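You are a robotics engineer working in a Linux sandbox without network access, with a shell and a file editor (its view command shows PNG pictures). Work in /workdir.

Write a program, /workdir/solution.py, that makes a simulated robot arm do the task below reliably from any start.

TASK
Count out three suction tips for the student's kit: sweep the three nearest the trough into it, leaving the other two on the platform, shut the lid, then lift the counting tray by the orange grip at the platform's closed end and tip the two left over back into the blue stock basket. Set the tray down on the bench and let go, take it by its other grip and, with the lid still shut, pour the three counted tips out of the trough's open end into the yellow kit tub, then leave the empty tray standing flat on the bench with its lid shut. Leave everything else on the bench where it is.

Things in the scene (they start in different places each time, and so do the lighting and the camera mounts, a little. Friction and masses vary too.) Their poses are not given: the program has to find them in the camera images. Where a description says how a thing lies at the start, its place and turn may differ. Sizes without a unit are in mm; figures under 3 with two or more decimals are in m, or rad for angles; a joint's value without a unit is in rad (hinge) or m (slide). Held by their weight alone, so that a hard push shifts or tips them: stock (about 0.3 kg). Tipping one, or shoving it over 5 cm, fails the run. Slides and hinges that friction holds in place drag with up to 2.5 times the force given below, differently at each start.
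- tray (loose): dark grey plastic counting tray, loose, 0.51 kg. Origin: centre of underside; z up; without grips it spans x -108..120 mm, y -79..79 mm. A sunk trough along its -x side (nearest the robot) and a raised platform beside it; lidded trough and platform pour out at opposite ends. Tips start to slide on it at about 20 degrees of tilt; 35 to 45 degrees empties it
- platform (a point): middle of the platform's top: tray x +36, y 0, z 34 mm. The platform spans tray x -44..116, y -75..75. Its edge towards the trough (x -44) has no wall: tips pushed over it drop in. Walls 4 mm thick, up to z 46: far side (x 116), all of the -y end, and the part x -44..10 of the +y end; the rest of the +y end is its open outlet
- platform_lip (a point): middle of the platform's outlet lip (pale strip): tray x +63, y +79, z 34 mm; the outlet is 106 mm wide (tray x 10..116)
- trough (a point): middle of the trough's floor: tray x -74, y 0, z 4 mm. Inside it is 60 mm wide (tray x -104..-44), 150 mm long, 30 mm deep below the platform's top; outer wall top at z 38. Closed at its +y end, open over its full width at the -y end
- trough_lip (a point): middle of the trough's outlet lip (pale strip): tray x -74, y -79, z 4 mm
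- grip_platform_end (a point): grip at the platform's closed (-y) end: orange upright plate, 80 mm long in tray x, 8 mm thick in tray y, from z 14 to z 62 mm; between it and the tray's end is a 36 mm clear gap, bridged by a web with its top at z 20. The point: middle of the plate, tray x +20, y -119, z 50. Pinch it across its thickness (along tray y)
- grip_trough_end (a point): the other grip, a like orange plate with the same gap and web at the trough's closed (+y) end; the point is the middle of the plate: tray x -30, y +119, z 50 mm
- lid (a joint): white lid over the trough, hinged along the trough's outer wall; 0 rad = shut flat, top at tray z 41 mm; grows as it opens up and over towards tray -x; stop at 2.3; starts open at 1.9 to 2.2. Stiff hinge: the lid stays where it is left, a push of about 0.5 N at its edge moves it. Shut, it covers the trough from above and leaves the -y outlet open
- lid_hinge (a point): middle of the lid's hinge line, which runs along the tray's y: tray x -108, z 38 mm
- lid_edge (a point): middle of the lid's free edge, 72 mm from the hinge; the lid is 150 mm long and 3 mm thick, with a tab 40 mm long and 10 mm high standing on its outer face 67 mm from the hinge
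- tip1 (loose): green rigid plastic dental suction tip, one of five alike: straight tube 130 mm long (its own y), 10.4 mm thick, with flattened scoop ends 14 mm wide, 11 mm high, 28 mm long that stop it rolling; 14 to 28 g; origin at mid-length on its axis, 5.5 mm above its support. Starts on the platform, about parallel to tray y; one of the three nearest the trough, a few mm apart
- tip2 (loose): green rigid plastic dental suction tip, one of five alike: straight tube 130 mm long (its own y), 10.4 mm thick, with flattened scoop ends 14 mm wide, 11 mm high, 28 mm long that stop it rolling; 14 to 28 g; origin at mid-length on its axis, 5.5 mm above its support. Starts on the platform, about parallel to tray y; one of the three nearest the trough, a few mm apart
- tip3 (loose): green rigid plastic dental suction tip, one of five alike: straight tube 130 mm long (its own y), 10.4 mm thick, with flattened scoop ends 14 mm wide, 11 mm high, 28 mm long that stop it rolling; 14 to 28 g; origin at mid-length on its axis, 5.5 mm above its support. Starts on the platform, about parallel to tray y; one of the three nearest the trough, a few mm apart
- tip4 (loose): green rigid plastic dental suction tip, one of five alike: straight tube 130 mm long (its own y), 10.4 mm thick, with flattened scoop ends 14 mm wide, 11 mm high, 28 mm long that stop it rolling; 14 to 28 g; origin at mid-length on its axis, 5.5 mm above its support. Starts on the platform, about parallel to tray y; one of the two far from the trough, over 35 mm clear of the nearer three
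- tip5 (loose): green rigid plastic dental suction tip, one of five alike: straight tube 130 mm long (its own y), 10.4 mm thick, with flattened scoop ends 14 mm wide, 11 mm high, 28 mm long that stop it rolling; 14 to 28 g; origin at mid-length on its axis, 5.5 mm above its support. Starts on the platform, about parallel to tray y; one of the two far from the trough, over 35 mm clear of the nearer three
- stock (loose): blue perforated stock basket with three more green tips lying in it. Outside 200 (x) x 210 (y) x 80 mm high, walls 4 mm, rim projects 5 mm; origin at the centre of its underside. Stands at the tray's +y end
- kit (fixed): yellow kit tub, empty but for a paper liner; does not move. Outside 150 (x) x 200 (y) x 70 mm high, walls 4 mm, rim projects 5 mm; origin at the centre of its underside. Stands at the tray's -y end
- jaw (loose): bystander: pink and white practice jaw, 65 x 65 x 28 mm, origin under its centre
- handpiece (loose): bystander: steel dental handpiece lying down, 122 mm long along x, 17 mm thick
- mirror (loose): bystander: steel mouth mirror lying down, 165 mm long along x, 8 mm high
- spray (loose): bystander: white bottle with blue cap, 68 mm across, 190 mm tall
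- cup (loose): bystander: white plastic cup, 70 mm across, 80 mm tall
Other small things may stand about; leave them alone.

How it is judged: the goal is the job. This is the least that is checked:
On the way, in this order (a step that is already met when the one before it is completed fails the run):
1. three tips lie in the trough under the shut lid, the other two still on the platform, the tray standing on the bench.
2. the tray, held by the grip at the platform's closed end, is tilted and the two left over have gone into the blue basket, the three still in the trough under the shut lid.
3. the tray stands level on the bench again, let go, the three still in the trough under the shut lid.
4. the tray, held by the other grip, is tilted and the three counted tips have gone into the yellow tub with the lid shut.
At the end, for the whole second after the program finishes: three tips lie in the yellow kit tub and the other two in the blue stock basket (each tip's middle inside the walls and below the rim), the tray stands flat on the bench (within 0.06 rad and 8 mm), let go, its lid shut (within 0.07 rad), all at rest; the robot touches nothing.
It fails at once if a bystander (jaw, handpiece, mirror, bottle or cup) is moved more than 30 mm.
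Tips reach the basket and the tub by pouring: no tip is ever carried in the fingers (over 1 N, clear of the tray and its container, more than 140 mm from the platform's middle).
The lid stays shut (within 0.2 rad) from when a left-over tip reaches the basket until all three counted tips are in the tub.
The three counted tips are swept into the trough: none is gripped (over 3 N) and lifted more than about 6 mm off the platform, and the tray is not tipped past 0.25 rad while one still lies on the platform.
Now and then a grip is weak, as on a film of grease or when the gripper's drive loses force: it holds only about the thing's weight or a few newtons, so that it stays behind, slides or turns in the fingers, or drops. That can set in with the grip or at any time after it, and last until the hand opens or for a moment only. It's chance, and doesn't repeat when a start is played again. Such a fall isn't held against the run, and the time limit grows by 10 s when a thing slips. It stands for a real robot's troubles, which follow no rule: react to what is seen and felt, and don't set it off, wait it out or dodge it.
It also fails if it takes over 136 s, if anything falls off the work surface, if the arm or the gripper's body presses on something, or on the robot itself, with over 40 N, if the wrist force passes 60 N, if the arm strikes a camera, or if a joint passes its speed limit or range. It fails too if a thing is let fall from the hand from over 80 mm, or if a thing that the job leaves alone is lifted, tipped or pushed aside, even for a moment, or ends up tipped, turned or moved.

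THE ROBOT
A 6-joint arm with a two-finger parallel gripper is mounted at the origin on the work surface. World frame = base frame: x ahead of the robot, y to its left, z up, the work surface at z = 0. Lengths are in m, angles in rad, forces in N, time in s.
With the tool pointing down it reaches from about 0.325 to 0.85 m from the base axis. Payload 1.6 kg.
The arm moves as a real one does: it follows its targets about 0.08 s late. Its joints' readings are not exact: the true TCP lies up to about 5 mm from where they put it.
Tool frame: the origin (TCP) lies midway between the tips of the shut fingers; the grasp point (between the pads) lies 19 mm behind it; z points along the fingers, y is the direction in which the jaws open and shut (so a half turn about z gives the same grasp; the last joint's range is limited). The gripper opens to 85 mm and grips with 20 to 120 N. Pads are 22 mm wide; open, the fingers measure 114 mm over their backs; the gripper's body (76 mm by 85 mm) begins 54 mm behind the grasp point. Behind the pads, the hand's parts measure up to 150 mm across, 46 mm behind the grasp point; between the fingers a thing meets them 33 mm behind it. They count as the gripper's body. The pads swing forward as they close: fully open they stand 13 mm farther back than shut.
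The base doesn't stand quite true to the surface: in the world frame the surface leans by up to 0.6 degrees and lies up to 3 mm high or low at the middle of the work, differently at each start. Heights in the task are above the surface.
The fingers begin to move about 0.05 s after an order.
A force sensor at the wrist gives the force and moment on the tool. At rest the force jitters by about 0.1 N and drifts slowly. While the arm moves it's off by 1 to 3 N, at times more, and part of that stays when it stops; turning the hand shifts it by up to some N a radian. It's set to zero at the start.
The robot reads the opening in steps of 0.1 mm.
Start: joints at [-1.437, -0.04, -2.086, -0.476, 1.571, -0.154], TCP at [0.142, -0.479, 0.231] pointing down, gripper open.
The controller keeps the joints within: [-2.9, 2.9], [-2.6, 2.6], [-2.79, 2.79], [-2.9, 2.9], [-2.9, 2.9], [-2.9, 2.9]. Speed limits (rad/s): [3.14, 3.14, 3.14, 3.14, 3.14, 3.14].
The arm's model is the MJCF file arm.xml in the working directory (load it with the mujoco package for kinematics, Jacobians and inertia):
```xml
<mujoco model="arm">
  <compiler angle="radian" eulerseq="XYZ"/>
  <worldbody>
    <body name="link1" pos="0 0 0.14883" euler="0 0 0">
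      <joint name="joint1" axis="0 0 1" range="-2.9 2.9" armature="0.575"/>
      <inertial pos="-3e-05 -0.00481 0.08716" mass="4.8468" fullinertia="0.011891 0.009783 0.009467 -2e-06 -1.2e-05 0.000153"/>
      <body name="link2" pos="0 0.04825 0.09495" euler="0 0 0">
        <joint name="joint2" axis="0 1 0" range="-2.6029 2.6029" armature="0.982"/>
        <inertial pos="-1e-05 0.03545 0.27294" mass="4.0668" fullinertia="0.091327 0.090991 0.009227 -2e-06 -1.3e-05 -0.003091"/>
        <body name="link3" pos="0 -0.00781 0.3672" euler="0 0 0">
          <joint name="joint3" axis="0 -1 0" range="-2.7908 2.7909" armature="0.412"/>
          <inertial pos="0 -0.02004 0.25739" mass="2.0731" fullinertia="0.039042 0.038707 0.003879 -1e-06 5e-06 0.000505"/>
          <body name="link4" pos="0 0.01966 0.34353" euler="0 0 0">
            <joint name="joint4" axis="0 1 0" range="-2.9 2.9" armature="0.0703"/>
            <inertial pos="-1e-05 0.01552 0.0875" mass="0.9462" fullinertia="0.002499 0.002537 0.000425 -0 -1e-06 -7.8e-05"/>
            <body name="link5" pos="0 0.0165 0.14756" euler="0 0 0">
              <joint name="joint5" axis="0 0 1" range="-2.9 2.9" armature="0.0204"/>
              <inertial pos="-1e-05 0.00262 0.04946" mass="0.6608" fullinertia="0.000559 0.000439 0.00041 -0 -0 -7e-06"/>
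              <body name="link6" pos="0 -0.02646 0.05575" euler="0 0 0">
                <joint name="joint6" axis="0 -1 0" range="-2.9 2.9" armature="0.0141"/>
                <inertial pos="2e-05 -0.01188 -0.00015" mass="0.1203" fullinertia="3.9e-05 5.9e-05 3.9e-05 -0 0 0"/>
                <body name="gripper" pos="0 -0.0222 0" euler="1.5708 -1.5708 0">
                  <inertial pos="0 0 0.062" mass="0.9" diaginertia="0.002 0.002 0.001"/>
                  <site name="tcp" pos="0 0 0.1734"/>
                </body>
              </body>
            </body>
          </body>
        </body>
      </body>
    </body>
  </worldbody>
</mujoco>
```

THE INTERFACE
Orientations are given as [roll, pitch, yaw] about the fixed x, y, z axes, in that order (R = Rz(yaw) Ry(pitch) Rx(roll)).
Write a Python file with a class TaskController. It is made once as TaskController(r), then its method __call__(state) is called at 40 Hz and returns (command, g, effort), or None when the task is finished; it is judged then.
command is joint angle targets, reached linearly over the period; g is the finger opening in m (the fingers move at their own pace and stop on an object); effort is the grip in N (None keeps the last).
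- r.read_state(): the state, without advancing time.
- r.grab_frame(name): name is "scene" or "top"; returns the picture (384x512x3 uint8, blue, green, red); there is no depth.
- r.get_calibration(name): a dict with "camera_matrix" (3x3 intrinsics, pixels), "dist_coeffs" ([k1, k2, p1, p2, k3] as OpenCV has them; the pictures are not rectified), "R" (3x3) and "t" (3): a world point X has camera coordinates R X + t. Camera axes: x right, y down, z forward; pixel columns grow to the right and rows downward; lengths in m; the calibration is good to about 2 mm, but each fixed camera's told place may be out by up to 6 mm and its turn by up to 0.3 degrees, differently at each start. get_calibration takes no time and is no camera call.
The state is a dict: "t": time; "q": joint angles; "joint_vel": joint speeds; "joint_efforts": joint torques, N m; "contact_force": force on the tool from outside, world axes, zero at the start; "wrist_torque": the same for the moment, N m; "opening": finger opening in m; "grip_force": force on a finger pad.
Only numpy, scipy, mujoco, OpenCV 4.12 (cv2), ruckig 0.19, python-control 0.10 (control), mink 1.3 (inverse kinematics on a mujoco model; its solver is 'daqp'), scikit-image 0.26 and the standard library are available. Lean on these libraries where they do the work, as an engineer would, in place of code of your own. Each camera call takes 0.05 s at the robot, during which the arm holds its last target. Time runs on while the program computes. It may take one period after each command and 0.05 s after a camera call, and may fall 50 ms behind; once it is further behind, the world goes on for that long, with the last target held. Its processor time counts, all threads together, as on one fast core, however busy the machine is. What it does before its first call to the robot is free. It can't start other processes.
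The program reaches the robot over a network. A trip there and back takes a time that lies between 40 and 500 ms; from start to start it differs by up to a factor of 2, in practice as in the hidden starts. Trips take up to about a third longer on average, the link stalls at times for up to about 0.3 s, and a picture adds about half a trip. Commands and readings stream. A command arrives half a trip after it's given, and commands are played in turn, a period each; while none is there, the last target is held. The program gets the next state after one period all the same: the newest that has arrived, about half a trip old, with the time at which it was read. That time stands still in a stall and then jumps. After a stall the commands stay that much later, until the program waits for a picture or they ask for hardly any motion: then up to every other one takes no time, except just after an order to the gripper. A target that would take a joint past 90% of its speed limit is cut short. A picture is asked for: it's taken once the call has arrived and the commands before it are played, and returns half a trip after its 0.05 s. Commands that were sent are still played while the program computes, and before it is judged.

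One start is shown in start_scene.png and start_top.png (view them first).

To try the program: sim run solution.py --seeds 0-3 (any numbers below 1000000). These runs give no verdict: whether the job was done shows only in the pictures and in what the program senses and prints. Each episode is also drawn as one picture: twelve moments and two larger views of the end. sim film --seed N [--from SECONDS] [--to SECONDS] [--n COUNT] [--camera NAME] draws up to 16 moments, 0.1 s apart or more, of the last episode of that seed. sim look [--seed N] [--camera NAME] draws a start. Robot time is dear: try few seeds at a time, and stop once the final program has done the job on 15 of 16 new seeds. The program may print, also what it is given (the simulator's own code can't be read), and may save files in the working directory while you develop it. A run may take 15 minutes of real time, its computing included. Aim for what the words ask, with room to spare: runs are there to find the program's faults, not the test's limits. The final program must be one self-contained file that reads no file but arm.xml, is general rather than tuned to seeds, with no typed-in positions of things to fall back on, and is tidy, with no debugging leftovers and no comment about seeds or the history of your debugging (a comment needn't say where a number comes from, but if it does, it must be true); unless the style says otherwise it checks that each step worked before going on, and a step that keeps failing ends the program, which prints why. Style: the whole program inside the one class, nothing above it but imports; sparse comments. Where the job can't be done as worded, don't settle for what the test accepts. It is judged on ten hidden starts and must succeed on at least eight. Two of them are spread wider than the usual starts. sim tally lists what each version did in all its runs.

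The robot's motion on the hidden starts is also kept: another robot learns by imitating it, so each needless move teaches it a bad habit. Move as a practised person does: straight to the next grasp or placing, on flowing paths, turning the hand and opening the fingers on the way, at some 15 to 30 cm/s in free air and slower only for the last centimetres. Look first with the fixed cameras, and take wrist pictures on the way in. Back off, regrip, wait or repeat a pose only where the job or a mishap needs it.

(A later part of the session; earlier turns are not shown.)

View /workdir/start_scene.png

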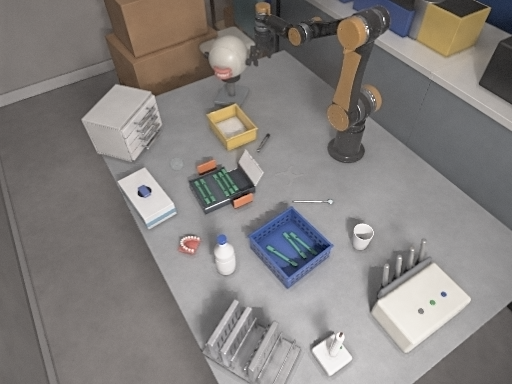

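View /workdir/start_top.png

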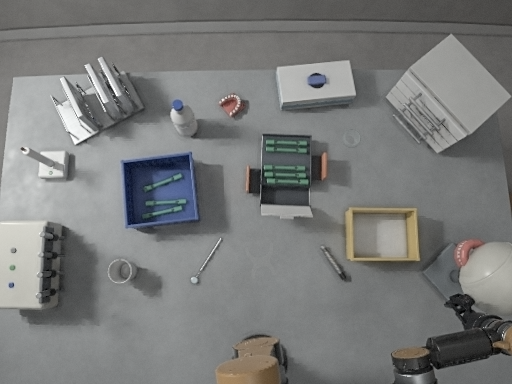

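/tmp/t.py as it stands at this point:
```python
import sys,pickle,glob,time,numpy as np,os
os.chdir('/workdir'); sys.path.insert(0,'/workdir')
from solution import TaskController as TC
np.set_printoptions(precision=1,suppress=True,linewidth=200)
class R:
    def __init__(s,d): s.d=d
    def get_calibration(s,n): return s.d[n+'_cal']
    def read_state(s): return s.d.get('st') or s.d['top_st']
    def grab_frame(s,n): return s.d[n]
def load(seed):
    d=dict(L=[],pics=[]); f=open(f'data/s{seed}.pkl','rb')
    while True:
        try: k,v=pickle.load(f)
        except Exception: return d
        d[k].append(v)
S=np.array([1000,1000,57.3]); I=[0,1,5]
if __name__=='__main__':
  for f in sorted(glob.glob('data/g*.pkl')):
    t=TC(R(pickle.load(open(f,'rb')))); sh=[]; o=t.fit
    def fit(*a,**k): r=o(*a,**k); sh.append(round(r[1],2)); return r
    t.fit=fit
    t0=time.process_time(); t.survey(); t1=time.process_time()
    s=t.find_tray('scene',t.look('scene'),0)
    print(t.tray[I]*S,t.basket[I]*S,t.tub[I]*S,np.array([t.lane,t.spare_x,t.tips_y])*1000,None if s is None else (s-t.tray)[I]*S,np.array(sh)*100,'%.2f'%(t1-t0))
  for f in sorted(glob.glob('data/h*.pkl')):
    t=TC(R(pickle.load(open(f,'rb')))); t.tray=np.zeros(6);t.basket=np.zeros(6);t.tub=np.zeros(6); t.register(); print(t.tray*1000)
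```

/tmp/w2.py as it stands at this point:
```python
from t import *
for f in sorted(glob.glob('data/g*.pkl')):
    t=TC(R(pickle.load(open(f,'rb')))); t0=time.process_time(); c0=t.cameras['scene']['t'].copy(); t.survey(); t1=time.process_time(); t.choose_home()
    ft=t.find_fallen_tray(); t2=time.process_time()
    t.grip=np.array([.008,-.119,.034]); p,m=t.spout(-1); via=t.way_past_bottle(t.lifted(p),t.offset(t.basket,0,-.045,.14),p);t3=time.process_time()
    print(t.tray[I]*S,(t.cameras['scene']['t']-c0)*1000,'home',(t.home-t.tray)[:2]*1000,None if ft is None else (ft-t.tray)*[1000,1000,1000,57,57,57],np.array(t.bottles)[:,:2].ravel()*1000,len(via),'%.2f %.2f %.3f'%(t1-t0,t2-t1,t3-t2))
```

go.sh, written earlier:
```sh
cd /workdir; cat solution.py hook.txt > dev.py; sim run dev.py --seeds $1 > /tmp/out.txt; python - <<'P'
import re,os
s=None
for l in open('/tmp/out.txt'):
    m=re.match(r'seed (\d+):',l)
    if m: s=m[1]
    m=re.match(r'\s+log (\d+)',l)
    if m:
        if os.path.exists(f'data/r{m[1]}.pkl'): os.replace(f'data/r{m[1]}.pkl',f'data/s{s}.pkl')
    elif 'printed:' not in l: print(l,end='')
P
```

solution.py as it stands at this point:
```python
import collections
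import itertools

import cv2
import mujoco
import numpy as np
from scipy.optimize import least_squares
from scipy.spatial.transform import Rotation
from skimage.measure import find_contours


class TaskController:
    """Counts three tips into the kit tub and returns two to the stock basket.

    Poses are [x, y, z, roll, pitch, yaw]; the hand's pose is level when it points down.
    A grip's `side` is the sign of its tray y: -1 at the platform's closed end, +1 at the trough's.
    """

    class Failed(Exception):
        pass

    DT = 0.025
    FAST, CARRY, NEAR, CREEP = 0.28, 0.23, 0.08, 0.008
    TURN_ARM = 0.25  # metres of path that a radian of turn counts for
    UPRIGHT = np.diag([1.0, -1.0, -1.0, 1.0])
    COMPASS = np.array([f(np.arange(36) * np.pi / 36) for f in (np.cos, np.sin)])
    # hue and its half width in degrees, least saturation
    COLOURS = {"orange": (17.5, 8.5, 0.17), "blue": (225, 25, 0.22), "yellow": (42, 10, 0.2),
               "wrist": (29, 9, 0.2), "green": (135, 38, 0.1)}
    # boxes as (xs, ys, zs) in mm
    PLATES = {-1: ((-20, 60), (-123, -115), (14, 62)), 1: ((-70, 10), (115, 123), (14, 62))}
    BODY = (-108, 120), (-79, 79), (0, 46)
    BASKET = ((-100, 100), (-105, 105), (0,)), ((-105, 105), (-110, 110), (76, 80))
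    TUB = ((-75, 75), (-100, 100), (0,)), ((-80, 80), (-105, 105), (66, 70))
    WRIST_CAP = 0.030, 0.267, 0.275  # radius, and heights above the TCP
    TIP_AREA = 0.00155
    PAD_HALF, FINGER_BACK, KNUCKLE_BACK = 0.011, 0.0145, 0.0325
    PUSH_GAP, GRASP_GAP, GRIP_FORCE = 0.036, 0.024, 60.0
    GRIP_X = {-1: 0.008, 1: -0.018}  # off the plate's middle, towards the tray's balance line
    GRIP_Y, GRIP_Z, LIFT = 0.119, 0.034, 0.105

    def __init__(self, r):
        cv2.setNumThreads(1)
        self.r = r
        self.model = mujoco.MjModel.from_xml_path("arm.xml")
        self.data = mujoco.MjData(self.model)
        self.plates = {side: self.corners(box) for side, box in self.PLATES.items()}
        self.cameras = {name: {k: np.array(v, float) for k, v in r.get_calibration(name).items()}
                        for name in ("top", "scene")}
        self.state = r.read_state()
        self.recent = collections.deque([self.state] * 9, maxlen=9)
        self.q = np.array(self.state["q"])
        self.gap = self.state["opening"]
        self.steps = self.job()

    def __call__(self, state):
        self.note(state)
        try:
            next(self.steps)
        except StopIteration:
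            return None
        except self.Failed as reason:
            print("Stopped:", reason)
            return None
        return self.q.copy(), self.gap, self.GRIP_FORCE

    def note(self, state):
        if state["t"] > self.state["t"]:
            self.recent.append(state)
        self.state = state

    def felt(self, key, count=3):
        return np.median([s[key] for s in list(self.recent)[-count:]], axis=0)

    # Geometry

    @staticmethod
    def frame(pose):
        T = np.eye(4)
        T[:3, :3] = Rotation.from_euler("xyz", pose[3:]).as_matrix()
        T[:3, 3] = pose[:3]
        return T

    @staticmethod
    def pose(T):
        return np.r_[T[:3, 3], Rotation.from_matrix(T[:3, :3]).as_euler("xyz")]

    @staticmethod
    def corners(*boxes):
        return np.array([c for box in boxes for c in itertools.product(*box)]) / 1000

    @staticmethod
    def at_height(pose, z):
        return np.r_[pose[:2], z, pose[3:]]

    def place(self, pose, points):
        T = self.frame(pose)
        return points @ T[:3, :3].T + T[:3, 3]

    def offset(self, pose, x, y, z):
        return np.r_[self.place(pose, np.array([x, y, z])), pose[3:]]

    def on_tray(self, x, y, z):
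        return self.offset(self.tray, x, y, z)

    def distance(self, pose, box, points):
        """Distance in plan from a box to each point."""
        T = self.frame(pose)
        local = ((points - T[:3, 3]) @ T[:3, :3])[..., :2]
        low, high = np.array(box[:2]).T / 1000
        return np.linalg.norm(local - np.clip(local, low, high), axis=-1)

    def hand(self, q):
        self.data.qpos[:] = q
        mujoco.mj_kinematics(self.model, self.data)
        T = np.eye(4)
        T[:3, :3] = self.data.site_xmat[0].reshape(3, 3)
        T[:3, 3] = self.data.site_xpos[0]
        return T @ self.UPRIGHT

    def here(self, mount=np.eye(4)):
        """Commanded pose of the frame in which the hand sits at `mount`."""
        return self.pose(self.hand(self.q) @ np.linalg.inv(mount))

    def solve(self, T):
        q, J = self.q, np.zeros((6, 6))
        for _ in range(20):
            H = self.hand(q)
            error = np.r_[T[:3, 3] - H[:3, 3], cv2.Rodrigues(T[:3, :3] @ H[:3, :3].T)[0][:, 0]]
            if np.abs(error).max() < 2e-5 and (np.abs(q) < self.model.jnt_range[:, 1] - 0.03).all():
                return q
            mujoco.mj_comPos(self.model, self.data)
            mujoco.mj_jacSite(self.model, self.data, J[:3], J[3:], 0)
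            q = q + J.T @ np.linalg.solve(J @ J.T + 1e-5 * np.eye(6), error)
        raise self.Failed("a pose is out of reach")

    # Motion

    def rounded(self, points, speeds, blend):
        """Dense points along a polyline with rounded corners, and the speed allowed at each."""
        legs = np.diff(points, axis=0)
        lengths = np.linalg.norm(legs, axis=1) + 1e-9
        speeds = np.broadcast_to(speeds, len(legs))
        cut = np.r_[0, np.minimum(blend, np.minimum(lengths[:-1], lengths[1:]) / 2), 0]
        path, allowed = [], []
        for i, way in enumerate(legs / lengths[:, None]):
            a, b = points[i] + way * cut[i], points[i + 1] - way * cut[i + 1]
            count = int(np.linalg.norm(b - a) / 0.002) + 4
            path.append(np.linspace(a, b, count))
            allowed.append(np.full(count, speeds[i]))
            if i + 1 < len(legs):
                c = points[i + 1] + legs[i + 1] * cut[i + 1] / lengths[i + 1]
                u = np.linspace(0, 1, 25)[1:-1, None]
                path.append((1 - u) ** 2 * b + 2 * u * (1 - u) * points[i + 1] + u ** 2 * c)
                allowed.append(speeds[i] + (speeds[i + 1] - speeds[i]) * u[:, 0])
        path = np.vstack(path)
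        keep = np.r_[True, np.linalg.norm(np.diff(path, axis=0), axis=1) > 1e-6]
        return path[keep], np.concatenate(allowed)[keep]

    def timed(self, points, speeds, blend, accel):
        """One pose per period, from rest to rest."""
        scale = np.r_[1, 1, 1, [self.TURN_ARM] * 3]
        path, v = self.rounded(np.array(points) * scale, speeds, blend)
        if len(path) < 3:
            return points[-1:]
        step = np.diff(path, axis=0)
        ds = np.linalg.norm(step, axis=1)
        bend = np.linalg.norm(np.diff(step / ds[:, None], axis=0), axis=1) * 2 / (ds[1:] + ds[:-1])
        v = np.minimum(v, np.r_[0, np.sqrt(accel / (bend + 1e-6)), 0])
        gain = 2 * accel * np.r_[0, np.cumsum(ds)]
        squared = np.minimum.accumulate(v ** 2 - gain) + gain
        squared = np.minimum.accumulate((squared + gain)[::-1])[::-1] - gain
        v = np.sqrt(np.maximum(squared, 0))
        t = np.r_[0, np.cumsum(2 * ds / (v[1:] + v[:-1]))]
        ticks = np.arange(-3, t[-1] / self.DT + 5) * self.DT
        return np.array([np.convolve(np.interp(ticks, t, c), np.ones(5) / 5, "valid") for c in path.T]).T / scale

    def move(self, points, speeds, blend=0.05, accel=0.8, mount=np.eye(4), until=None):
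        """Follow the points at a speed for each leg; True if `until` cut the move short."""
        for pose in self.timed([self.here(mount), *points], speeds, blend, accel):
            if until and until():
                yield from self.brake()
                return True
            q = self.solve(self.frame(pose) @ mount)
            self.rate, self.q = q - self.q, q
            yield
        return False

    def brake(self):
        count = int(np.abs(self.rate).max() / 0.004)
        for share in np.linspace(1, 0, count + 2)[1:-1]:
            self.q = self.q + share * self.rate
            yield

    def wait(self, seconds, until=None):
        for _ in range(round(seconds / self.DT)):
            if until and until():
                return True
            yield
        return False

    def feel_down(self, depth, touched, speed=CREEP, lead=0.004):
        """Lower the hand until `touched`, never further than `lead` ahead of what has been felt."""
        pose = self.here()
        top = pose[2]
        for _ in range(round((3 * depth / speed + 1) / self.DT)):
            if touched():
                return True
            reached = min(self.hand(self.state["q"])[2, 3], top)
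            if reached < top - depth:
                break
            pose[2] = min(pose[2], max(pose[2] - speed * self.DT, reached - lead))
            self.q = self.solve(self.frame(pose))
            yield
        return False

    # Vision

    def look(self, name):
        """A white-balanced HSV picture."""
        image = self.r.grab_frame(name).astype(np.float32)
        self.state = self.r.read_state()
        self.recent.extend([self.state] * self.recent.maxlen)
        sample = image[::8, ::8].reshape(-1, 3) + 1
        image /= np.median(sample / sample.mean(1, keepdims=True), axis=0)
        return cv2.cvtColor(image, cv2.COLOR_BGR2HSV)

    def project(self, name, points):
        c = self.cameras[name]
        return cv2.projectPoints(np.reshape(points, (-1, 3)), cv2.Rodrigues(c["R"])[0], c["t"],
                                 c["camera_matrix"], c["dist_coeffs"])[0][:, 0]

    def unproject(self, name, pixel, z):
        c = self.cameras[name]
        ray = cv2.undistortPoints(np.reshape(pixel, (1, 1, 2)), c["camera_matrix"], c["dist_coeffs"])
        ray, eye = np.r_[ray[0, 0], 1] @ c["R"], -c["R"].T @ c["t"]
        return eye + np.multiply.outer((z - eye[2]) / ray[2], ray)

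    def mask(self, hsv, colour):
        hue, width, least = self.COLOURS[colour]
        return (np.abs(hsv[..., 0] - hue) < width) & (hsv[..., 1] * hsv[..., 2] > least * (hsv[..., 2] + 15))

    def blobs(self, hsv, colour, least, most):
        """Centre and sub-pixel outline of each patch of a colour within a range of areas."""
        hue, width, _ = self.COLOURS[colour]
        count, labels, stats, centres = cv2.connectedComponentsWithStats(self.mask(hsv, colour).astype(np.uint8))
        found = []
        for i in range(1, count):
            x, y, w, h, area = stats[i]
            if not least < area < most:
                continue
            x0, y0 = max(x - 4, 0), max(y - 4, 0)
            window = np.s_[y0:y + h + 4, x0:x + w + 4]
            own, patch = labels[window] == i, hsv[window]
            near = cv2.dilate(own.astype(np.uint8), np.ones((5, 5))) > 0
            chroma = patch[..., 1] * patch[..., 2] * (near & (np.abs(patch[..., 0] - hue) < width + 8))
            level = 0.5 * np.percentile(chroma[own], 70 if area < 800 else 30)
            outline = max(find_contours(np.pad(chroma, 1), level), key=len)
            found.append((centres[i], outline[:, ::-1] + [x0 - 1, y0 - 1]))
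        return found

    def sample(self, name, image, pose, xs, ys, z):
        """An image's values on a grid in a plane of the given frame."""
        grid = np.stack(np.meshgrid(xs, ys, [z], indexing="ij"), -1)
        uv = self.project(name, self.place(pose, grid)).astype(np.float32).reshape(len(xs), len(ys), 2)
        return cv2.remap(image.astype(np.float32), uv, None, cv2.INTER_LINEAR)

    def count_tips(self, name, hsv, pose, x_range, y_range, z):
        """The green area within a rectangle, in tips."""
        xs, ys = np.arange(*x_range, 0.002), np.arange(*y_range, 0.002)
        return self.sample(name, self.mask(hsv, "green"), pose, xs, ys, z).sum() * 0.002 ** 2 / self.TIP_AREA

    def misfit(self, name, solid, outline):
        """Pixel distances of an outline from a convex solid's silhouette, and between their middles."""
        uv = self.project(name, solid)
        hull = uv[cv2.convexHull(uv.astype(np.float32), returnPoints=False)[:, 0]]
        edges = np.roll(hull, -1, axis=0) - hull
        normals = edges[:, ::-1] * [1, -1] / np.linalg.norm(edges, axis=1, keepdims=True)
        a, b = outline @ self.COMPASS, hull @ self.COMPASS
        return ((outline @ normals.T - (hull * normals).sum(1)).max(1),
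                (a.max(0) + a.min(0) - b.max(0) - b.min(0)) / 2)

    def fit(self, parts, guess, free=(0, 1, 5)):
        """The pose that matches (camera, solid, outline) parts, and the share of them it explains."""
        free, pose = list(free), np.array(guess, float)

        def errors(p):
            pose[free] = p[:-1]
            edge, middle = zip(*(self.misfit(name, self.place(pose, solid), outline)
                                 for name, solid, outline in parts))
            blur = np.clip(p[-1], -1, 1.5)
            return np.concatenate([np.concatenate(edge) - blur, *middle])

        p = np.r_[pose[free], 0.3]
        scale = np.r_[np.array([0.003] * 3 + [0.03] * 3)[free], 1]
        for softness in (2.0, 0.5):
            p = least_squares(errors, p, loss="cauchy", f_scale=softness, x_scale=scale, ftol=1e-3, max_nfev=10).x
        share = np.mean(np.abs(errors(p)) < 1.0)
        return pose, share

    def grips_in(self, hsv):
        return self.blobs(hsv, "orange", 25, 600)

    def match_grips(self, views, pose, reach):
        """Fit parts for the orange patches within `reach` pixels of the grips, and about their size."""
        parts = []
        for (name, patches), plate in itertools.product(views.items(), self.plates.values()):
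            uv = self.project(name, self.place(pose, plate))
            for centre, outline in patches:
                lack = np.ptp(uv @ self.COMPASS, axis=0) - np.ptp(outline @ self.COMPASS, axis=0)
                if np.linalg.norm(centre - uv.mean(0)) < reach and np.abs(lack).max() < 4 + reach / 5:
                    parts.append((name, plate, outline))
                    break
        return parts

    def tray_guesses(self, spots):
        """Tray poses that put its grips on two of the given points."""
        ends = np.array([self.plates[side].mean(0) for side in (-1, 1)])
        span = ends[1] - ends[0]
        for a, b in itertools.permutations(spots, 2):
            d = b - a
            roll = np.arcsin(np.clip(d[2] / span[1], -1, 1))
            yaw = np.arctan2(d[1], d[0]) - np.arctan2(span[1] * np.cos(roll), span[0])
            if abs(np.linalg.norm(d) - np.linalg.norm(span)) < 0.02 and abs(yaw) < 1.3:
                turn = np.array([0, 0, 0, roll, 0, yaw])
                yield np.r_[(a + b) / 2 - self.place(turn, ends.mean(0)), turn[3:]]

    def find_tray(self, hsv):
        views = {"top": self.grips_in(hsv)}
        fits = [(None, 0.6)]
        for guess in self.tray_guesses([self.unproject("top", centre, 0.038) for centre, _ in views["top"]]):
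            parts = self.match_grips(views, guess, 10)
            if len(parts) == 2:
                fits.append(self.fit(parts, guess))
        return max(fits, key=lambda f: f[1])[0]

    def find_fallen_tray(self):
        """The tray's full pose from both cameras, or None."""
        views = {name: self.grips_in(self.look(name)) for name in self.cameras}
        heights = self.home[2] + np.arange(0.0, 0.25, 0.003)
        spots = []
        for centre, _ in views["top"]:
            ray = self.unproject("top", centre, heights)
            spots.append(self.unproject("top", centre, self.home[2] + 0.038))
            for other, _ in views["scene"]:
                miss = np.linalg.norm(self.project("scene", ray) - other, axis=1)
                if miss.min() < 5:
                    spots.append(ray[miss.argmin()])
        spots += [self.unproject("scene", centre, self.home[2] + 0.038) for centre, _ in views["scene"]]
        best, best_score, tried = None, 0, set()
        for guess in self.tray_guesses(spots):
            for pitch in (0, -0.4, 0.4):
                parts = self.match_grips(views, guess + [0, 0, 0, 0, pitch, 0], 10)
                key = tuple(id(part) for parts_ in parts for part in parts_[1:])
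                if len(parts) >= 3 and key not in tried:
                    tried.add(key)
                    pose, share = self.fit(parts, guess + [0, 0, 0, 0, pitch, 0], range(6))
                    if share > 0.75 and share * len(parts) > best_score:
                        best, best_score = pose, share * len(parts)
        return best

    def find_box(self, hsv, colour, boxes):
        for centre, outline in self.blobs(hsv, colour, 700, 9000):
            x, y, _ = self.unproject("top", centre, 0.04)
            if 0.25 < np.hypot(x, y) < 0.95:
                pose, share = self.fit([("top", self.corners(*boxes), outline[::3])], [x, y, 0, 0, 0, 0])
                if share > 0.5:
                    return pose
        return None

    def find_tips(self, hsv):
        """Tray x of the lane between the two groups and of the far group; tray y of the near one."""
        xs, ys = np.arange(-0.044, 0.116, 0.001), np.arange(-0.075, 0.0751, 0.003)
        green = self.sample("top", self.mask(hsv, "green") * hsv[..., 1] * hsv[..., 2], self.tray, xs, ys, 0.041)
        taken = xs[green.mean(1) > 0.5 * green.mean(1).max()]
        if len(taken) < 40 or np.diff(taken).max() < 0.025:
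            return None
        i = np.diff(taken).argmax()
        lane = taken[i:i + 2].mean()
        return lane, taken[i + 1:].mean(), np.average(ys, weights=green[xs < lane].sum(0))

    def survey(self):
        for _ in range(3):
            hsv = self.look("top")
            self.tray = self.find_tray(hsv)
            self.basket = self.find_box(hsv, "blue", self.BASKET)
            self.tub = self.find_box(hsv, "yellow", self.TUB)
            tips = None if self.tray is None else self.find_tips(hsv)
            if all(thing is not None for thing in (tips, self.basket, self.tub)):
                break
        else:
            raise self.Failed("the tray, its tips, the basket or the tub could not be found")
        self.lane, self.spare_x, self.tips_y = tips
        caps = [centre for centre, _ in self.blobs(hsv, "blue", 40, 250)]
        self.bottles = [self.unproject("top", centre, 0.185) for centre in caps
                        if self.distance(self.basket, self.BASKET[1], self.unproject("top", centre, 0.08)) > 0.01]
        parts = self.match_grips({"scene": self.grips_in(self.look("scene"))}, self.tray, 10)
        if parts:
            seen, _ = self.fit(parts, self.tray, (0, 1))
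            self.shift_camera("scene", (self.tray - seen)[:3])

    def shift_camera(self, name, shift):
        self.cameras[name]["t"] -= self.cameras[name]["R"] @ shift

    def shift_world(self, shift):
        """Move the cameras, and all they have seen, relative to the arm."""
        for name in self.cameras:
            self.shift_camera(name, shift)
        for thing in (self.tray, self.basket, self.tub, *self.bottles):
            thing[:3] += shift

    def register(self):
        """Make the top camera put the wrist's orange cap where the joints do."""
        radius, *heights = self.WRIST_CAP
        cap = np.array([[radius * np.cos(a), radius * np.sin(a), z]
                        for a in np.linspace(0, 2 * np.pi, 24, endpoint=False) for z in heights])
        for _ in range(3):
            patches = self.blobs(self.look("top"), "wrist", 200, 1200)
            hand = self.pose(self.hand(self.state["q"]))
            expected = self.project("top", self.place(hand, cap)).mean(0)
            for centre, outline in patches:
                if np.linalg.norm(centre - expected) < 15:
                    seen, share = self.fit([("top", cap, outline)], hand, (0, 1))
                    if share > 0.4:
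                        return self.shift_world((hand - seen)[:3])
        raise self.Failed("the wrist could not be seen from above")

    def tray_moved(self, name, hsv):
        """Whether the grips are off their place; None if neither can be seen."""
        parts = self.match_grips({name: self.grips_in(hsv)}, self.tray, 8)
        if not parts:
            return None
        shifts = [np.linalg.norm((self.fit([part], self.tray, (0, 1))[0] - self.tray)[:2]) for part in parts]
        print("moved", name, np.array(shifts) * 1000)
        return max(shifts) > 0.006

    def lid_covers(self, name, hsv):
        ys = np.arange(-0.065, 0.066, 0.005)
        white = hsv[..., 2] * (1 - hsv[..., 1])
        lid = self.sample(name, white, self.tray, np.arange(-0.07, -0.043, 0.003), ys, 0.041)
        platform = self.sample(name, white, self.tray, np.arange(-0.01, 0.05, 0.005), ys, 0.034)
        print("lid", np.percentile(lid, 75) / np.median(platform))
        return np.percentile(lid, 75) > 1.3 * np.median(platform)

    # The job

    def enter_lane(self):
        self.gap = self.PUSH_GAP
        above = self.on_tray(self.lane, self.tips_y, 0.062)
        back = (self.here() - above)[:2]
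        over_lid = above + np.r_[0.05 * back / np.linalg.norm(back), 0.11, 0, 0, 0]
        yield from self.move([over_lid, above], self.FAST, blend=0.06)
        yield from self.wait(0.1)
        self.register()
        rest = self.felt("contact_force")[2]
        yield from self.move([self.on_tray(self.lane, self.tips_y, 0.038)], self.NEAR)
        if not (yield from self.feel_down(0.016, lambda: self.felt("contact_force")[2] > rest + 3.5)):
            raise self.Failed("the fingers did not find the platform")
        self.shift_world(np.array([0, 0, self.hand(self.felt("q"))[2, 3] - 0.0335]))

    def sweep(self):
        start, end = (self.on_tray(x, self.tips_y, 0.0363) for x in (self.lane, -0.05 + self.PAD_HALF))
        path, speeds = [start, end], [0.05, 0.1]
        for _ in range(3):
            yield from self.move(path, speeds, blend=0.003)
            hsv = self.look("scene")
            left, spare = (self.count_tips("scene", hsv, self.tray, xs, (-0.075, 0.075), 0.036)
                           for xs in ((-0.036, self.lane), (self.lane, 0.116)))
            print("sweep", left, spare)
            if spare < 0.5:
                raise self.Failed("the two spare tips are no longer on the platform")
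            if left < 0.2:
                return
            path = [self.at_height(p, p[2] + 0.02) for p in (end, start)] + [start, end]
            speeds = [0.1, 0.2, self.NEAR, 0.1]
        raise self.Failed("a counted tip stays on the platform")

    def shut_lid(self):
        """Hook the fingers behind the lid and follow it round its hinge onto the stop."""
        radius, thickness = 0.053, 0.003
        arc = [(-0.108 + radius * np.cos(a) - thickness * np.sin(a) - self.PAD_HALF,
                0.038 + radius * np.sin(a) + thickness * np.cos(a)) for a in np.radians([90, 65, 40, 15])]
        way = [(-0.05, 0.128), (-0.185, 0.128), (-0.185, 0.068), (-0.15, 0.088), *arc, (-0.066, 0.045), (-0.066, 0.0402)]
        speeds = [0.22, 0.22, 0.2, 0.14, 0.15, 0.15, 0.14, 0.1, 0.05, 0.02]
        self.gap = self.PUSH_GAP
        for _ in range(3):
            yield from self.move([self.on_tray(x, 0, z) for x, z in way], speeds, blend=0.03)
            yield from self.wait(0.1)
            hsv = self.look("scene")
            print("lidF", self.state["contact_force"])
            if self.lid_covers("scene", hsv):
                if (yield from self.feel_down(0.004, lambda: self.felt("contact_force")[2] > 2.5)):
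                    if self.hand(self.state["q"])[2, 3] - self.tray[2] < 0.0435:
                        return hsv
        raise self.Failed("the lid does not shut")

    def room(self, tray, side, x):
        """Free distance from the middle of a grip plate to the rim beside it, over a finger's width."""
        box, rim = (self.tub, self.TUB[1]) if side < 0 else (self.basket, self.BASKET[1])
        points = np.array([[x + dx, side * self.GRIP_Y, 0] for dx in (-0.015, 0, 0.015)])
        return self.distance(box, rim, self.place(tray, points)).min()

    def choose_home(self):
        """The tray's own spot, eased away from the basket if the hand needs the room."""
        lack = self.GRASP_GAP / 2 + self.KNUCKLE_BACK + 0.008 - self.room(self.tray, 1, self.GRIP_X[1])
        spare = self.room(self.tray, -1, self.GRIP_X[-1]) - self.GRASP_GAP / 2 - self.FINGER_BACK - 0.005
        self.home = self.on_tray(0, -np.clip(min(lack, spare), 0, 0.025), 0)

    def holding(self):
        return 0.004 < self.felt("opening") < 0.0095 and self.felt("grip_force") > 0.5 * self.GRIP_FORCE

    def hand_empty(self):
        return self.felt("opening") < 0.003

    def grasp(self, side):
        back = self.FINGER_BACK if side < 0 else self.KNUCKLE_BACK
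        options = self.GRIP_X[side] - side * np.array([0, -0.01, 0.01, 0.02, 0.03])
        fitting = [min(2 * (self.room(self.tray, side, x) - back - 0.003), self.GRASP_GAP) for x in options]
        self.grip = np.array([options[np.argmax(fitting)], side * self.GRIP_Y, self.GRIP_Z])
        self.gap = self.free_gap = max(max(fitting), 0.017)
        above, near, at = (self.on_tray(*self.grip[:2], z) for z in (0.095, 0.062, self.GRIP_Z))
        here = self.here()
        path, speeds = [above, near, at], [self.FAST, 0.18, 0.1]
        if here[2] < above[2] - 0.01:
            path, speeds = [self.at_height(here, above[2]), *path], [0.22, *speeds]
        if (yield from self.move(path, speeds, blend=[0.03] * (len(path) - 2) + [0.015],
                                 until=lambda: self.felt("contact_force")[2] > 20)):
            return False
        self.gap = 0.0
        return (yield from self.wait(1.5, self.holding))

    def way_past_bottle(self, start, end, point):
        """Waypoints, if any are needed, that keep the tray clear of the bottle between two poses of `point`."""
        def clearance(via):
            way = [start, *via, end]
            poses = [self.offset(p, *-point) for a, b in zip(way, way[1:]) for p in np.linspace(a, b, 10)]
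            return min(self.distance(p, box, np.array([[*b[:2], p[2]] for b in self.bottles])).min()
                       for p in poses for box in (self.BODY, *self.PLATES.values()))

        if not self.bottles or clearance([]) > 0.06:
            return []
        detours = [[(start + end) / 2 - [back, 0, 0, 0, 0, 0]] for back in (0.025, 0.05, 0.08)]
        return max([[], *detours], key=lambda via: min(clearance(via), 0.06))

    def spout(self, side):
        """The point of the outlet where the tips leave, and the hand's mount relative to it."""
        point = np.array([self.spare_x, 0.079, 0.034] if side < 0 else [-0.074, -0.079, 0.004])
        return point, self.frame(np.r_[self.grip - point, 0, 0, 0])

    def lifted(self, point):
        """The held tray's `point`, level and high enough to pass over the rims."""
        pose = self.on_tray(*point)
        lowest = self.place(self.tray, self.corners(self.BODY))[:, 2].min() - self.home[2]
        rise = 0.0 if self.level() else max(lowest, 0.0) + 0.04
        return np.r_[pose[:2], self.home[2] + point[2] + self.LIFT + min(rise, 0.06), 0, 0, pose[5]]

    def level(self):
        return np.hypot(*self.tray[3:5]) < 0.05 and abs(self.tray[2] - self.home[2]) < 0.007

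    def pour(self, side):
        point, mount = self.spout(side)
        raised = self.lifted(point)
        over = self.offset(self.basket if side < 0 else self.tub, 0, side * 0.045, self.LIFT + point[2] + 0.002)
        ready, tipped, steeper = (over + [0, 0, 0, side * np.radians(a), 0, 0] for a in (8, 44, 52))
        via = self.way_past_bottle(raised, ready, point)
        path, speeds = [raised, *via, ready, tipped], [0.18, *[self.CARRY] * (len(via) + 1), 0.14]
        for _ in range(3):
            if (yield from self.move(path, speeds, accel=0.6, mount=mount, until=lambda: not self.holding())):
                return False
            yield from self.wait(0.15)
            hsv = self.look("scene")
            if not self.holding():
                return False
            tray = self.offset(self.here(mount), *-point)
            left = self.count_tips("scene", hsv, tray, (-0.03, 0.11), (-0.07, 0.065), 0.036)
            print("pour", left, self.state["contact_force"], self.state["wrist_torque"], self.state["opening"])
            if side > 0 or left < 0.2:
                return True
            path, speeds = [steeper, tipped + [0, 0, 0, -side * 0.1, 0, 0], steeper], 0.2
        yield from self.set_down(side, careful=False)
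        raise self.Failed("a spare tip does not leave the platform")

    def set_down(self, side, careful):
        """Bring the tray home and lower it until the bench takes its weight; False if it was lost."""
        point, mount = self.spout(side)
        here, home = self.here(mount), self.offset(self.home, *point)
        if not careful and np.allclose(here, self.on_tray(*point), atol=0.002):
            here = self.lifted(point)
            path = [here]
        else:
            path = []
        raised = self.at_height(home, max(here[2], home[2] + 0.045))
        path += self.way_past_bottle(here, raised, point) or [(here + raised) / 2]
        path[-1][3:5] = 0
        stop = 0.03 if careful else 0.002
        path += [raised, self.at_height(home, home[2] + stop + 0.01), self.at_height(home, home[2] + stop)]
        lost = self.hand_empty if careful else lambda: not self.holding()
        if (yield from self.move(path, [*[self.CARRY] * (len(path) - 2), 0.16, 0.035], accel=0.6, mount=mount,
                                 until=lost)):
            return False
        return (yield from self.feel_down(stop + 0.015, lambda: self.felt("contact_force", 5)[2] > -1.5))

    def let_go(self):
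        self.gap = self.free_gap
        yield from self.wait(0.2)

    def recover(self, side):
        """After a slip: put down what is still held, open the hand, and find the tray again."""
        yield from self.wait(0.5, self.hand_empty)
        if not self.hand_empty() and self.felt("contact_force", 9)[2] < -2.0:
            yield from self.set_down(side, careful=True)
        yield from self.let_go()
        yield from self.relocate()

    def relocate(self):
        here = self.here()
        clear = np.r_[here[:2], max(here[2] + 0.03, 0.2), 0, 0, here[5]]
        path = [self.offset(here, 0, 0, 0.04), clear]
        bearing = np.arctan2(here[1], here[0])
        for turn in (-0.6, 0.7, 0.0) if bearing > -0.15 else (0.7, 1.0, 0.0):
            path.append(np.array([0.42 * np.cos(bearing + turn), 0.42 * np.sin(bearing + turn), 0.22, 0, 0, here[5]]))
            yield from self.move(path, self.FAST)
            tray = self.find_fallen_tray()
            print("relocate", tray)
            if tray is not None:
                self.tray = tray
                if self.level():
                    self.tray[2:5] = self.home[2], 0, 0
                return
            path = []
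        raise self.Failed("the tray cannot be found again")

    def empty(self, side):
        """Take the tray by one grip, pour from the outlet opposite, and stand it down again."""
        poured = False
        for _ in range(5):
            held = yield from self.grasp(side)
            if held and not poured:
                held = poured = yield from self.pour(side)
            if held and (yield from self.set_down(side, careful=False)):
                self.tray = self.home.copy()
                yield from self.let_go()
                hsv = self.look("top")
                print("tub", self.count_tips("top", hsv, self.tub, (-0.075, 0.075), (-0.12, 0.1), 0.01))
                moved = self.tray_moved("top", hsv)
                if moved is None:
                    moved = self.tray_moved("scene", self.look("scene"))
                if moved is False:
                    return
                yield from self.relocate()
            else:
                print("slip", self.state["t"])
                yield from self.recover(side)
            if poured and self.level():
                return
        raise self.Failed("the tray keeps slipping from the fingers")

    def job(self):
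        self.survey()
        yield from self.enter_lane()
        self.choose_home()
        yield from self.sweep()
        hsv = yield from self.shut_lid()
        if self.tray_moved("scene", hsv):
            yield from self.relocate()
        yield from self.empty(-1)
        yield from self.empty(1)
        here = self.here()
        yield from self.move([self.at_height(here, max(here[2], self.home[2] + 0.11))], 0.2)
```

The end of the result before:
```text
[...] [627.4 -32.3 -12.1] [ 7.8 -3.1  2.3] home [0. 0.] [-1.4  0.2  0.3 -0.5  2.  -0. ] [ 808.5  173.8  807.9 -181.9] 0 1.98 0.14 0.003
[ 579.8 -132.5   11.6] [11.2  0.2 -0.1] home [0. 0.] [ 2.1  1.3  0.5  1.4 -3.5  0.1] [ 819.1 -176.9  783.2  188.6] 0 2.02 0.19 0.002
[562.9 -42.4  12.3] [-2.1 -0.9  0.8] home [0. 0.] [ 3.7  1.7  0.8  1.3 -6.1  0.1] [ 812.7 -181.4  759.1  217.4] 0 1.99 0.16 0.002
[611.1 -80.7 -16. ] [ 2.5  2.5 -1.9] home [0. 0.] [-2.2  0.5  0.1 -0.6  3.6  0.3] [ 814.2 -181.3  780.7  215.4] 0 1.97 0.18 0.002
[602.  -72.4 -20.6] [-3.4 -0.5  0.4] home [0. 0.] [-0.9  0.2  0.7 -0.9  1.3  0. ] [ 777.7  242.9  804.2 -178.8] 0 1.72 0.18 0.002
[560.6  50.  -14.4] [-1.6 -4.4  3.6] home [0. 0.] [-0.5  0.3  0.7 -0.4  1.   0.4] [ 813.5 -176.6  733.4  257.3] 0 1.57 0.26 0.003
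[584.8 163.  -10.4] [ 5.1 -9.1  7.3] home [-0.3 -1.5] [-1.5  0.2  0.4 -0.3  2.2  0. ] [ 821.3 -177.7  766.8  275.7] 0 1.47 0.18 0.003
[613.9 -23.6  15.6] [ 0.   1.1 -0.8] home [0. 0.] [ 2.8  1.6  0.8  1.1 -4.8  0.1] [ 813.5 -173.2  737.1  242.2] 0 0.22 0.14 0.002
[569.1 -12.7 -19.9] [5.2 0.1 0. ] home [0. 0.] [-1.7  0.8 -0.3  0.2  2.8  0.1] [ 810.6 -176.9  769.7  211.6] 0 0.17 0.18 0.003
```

```bash
cd /workdir; cat > /tmp/w3.py <<'E'
from t import *
import cProfile,pstats
pr=cProfile.Profile(time.process_time)
for f in sorted(glob.glob('data/g*.pkl'))[:10]:
    t=TC(R(pickle.load(open(f,'rb')))); t0=time.process_time();w=time.time(); pr.enable(); t.survey(); pr.disable(); print('%.2f %.2f'%(time.process_time()-t0,time.time()-w),end=' | ')
pstats.Stats(pr).sort_stats('tottime').print_stats(8)
E
python /tmp/w3.py | cut -c1-170; env | grep -i thread
```

```text
0.24 0.24 | 0.34 0.34 | 0.27 0.27 | 0.21 0.21 | 0.25 0.25 | 0.22 0.22 | 0.25 0.25 | 0.31 0.31 | 0.32 0.32 | 0.38 0.38 |          417698 function calls (417291 primitive c

   Ordered by: internal time
   List reduced from 346 to 8 due to restriction <8>

   ncalls  tottime  percall  cumtime  percall filename:lineno(function)
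     2598    0.703    0.000    0.703    0.000 {projectPoints}
     2598    0.184    0.000    0.184    0.000 {Rodrigues}
     2548    0.170    0.000    1.087    0.000 /workdir/solution.py:273(misfit)
     2628    0.123    0.000    0.190    0.000 /workdir/solution.py:77(frame)
    23464    0.118    0.000    0.118    0.000 {method 'reduce' of 'numpy.ufunc' objects}
       60    0.093    0.002    0.093    0.002 /workdir/solution.py:239(mask)
       20    0.071    0.004    0.071    0.004 {cvtColor}
```

```bash
cd /workdir; python - <<'E'
s=open('solution.py').read()
s=s.replace('''                key = tuple(id(part) for parts_ in parts for part in parts_[1:])''','''                key = tuple((id(plate), id(outline)) for _, plate, outline in parts)''')
s=s.replace('''                        best, best_score = pose, share * len(parts)
        return best
''','''                        best, best_score = (parts, pose), share * len(parts)
        if best is None:
            return None
        parts, pose = best
        rise = [self.place(pose, plate)[:, 2].mean() - self.home[2] - 0.038 for plate in self.plates.values()]
        if max(rise) < 0.006:
            pose, _ = self.fit(parts, [*pose[:2], self.home[2], 0, 0, pose[5]])
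        return pose
''')
s=s.replace('''                self.tray = tray
                if self.level():
                    self.tray[2:5] = self.home[2], 0, 0
                return''','''                self.tray = tray
                return''')
s=s.replace("return np.hypot(*self.tray[3:5]) < 0.05 and abs(self.tray[2] - self.home[2]) < 0.007","return not self.tray[3:5].any()")
s=s.replace('''        for _ in range(5):
            held = yield from self.grasp(side)''','''        for _ in range(5):
            askew = not self.level()
            held = yield from self.grasp(side)''')
s=s.replace("if held and (yield from self.set_down(side, careful=False)):","if held and (yield from self.set_down(side, careful=askew)):")
s=s.replace("if not careful and np.allclose(here, self.on_tray(*point), atol=0.002):","if np.allclose(here, self.on_tray(*point), atol=0.002):")
s=s.replace('''        over = self.offset(self.basket if side < 0 else self.tub, 0, side * 0.045, self.LIFT + point[2] + 0.002)''','''        height = self.LIFT + point[2] + (0.002 if self.level() else 0.015)
        over = self.offset(self.basket if side < 0 else self.tub, 0, side * 0.045, height)''')
s=s.replace("        self.q = np.array(self.state[\"q\"])\n","        self.q, self.rate = np.array(self.state[\"q\"]), np.zeros(6)\n")
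open('solution.py','w').write(s)
E
python /tmp/w2.py | cut -c1-120 | head -5; time bash go.sh 2-9
```

```text
[607.2  38.9  19.3] [-8.1 -2.   1.5] home [0. 0.] [-0.1 -0.1  0.   0.   0.   0.2] [ 803.7 -170.   767.4  218.7] 0 0.24 0
[624.7  75.7 -21.3] [ 13.9 -11.9   9.4] home [0. 0.] [0.1 0.  0.  0.  0.  0.1] [ 816.1 -180.5  824.5  258. ] 0 0.19 0.25
[ 592.2 -118.7  -18.6] [14.3  3.4 -3. ] home [0. 0.] [0.  0.2 0.  0.  0.  0.2] [ 819.3 -176.8  784.4  227.6] 0 0.15 0.17
[558.9  75.7 -18.5] [ 1.7 -3.7  3.1] home [0. 0.] [0.1 0.2 0.  0.  0.  0.1] [ 799.3  217.4  804.7 -181.6] 0 0.13 0.18 0.
[564.6  64.6   3.3] [ 1.5  2.1 -1.7] home [0. 0.] [0.  0.  0.  0.  0.  0.3] [ 813.3 -183.4  777.5  227.2] 0 0.13 0.17 0.
seed 2: ran (43.78 s, 0.69 s of it while the program computed)
  peaks (forces smoothed over 0.04 s; joint_speed as a share of its limit): {'wrist_N': 28.03, 'joint_speed': 0.5}
    sweep 0.057983868 4.2615094
    lidF [-3.3071  1.1661  6.421 ]
    lid 2.0234406
    moved scene [2.0471 0.5047]
    pour 0.0 [-0.2558  0.0314 -6.0201] [ 0.7821 -0.2802  0.0009] 0.006834
    tub 0.0
    moved top [4.7049]
    relocate [ 0.5895 -0.1179 -0.0049  0.      0.     -0.3373]
    pour 0.0 [ 0.0629  0.0786 -4.7798] [-0.7744 -0.0216  0.0171] 0.006968
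    tub 3.5372126
    moved top [4.1387]
    relocate [ 0.5871 -0.1148 -0.0049  0.      0.     -0.3443]
seed 3: ran (48.85 s, 0.83 s of it while the program computed)
  peaks (forces smoothed over 0.04 s; joint_speed as a share of its limit): {'wrist_N': 38.79, 'joint_speed': 0.46}
    sweep 0.02670111 4.3885508
    lidF [ 0.2471 -0.0401  0.4473]
    lid 1.9735733
    moved scene [7.9354 3.7844]
    relocate [ 0.5701  0.0691 -0.0046  0.      0.      0.0712]
    pour 0.0 [-0.438  -0.0643 -5.8413] [ 0.7568 -0.314  -0.0008] 0.006834
    tub 0.0
    moved top [1.602]
    relocate [ 0.5639  0.069  -0.0046  0.      0.      0.059 ]
    pour 0.0 [-0.206  -0.2926 -5.1134] [-0.8362  0.0267 -0.0053] 0.0067
    tub 3.0138733
    moved top [3.6291]
    relocate [ 0.5657  0.0706 -0.0046  0.      0.      0.0477]
seed 4: ran (43.98 s, 0.7 s of it while the program computed)
  peaks (forces smoothed over 0.04 s; joint_speed as a share of its limit): {'wrist_N': 27.0, 'joint_speed': 0.44}
    sweep 0.0 4.5526786
    lidF [-3.7869 -0.8141  8.9675]
    lid 1.866474
    moved scene [3.4884 1.1069]
    pour 0.0 [ 0.2397 -0.063  -5.6013] [ 0.7681 -0.1985  0.0077] 0.006968
    tub 0.0
    moved top [4.7249]
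    relocate [ 0.567   0.0821 -0.0009  0.      0.     -0.3205]
    pour 0.0 [ 0.6468 -0.1164 -5.346 ] [-0.7801 -0.1287 -0.0057] 0.006968
    tub 2.9605517
    moved top [3.9294]
    relocate [ 0.5673  0.0832 -0.0009  0.      0.     -0.3273]
seed 5: ran (43.31 s, 0.43 s of it while the program computed)
  peaks (forces smoothed over 0.04 s; joint_speed as a share of its limit): {'wrist_N': 27.72, 'joint_speed': 0.46}
    sweep 0.009206149 4.960171
    lidF [-3.8425  0.2576  6.6098]
    lid 2.2315574
    moved scene [2.114  1.8108]
    pour 0.0 [-0.0199 -0.1174 -5.6855] [ 0.8167 -0.0003  0.0127] 0.006968
    tub 0.0
    moved top [3.7799]
    relocate [ 0.594  -0.0238 -0.0048  0.      0.     -0.1821]
    pour 0.0 [ 0.1082 -1.1848 -5.2239] [-0.7998  0.0543  0.0259] 0.006968
    tub 3.0571873
    moved top [2.904]
    relocate [ 0.593  -0.0213 -0.0048  0.      0.     -0.1851]
seed 6: ran (41.49 s, 0.44 s of it while the program computed)
  peaks (forces smoothed over 0.04 s; joint_speed as a share of its limit): {'wrist_N': 27.37, 'joint_speed': 0.43}
    sweep 0.0 4.791116
    lidF [-5.8113  0.2806  9.7144]
    lid 2.2418582
    moved scene [3.6727 0.995 ]
    pour 0.0 [-0.595  -0.2417 -6.0543] [ 0.7845 -0.2878 -0.0371] 0.006968
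    tub 0.0
    moved top [0.8786]
    relocate [ 0.613   0.0008 -0.0022  0.      0.     -0.0871]
    pour 0.0 [-0.7314 -0.1214 -4.5919] [-0.7825  0.1332  0.0097] 0.006968
    tub 3.3641305
    moved top [2.2377]
    relocate [ 0.612   0.0032 -0.0022  0.      0.     -0.0968]
seed 7: ran (44.57 s, 0.39 s of it while the program computed)
  peaks (forces smoothed over 0.04 s; joint_speed as a share of its limit): {'wrist_N': 25.98, 'joint_speed': 0.4}
    sweep 0.012991431 4.180882
    lidF [-3.118   0.7051  4.5711]
    lid 1.9624903
    moved scene [3.7027 0.0238]
    pour 0.0 [-0.481   0.1102 -6.0121] [ 0.8179 -0.0759 -0.0132] 0.006834
    tub 0.0
    moved top [2.353]
    relocate [ 0.6319 -0.0292 -0.002   0.      0.     -0.2148]
    pour 0.0 [-0.4717 -0.2227 -4.9933] [-0.7268  0.2534  0.0197] 0.006968
    tub 3.1559498
    moved top [1.4163]
    relocate [ 0.6318 -0.0268 -0.002   0.      0.     -0.2183]
seed 8: ran (43.87 s, 0.52 s of it while the program computed)
  peaks (forces smoothed over 0.04 s; joint_speed as a share of its limit): {'wrist_N': 27.36, 'joint_speed': 0.43}
    sweep 0.0109375 4.9323006
    lidF [-2.778   0.6473  7.9131]
    lid 1.8419305
    moved scene [0.6554 0.5355]
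    pour 0.0 [ 0.4855  0.9947 -5.4216] [ 0.8257 -0.0951 -0.0173] 0.006834
    tub 0.0
    moved top [3.6115]
    relocate [ 0.5651 -0.0395 -0.0039  0.      0.      0.2055]
    pour 0.0 [ 0.5231 -0.1951 -5.2731] [-0.7681  0.1956  0.0009] 0.006968
    tub 3.506754
    moved top [1.6914]
    relocate [ 0.5624 -0.0379 -0.0039  0.      0.      0.207 ]
seed 9: ran (40.72 s, 0.58 s of it while the program computed)
  peaks (forces smoothed over 0.04 s; joint_speed as a share of its limit): {'wrist_N': 25.81, 'joint_speed': 0.46}
    sweep 0.010599798 4.386857
    lidF [-5.3553  1.5668  9.3423]
    lid 2.1803303
    moved scene [2.2976 0.2989]
    pour 0.0 [-0.454  -0.1244 -6.1475] [ 0.8019  0.0262 -0.0106] 0.006968
    tub 0.0
    moved top [4.0754]
    relocate [ 0.5769 -0.1371 -0.0044  0.      0.      0.1983]
    pour 0.0 [-0.0178  0.3221 -5.5323] [-0.7733  0.0631  0.0089] 0.006968
    tub 3.4194279
    moved top [1.5046]
    relocate [ 0.5759 -0.1355 -0.0044  0.      0.      0.1936]
seed 2 drawn, picture: /workdir/pics/film_40_2.png
seed 3 drawn, picture: /workdir/pics/film_40_3.png
seed 4 drawn, picture: /workdir/pics/film_40_4.png
seed 5 drawn, picture: /workdir/pics/film_40_5.png
seed 6 drawn, picture: /workdir/pics/film_40_6.png
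seed 7 drawn, picture: /workdir/pics/film_40_7.png
seed 8 drawn, picture: /workdir/pics/film_40_8.png
seed 9 drawn, picture: /workdir/pics/film_40_9.png
8 run

real	3m46.209s
user	0m0.066s
sys	0m0.033s
```

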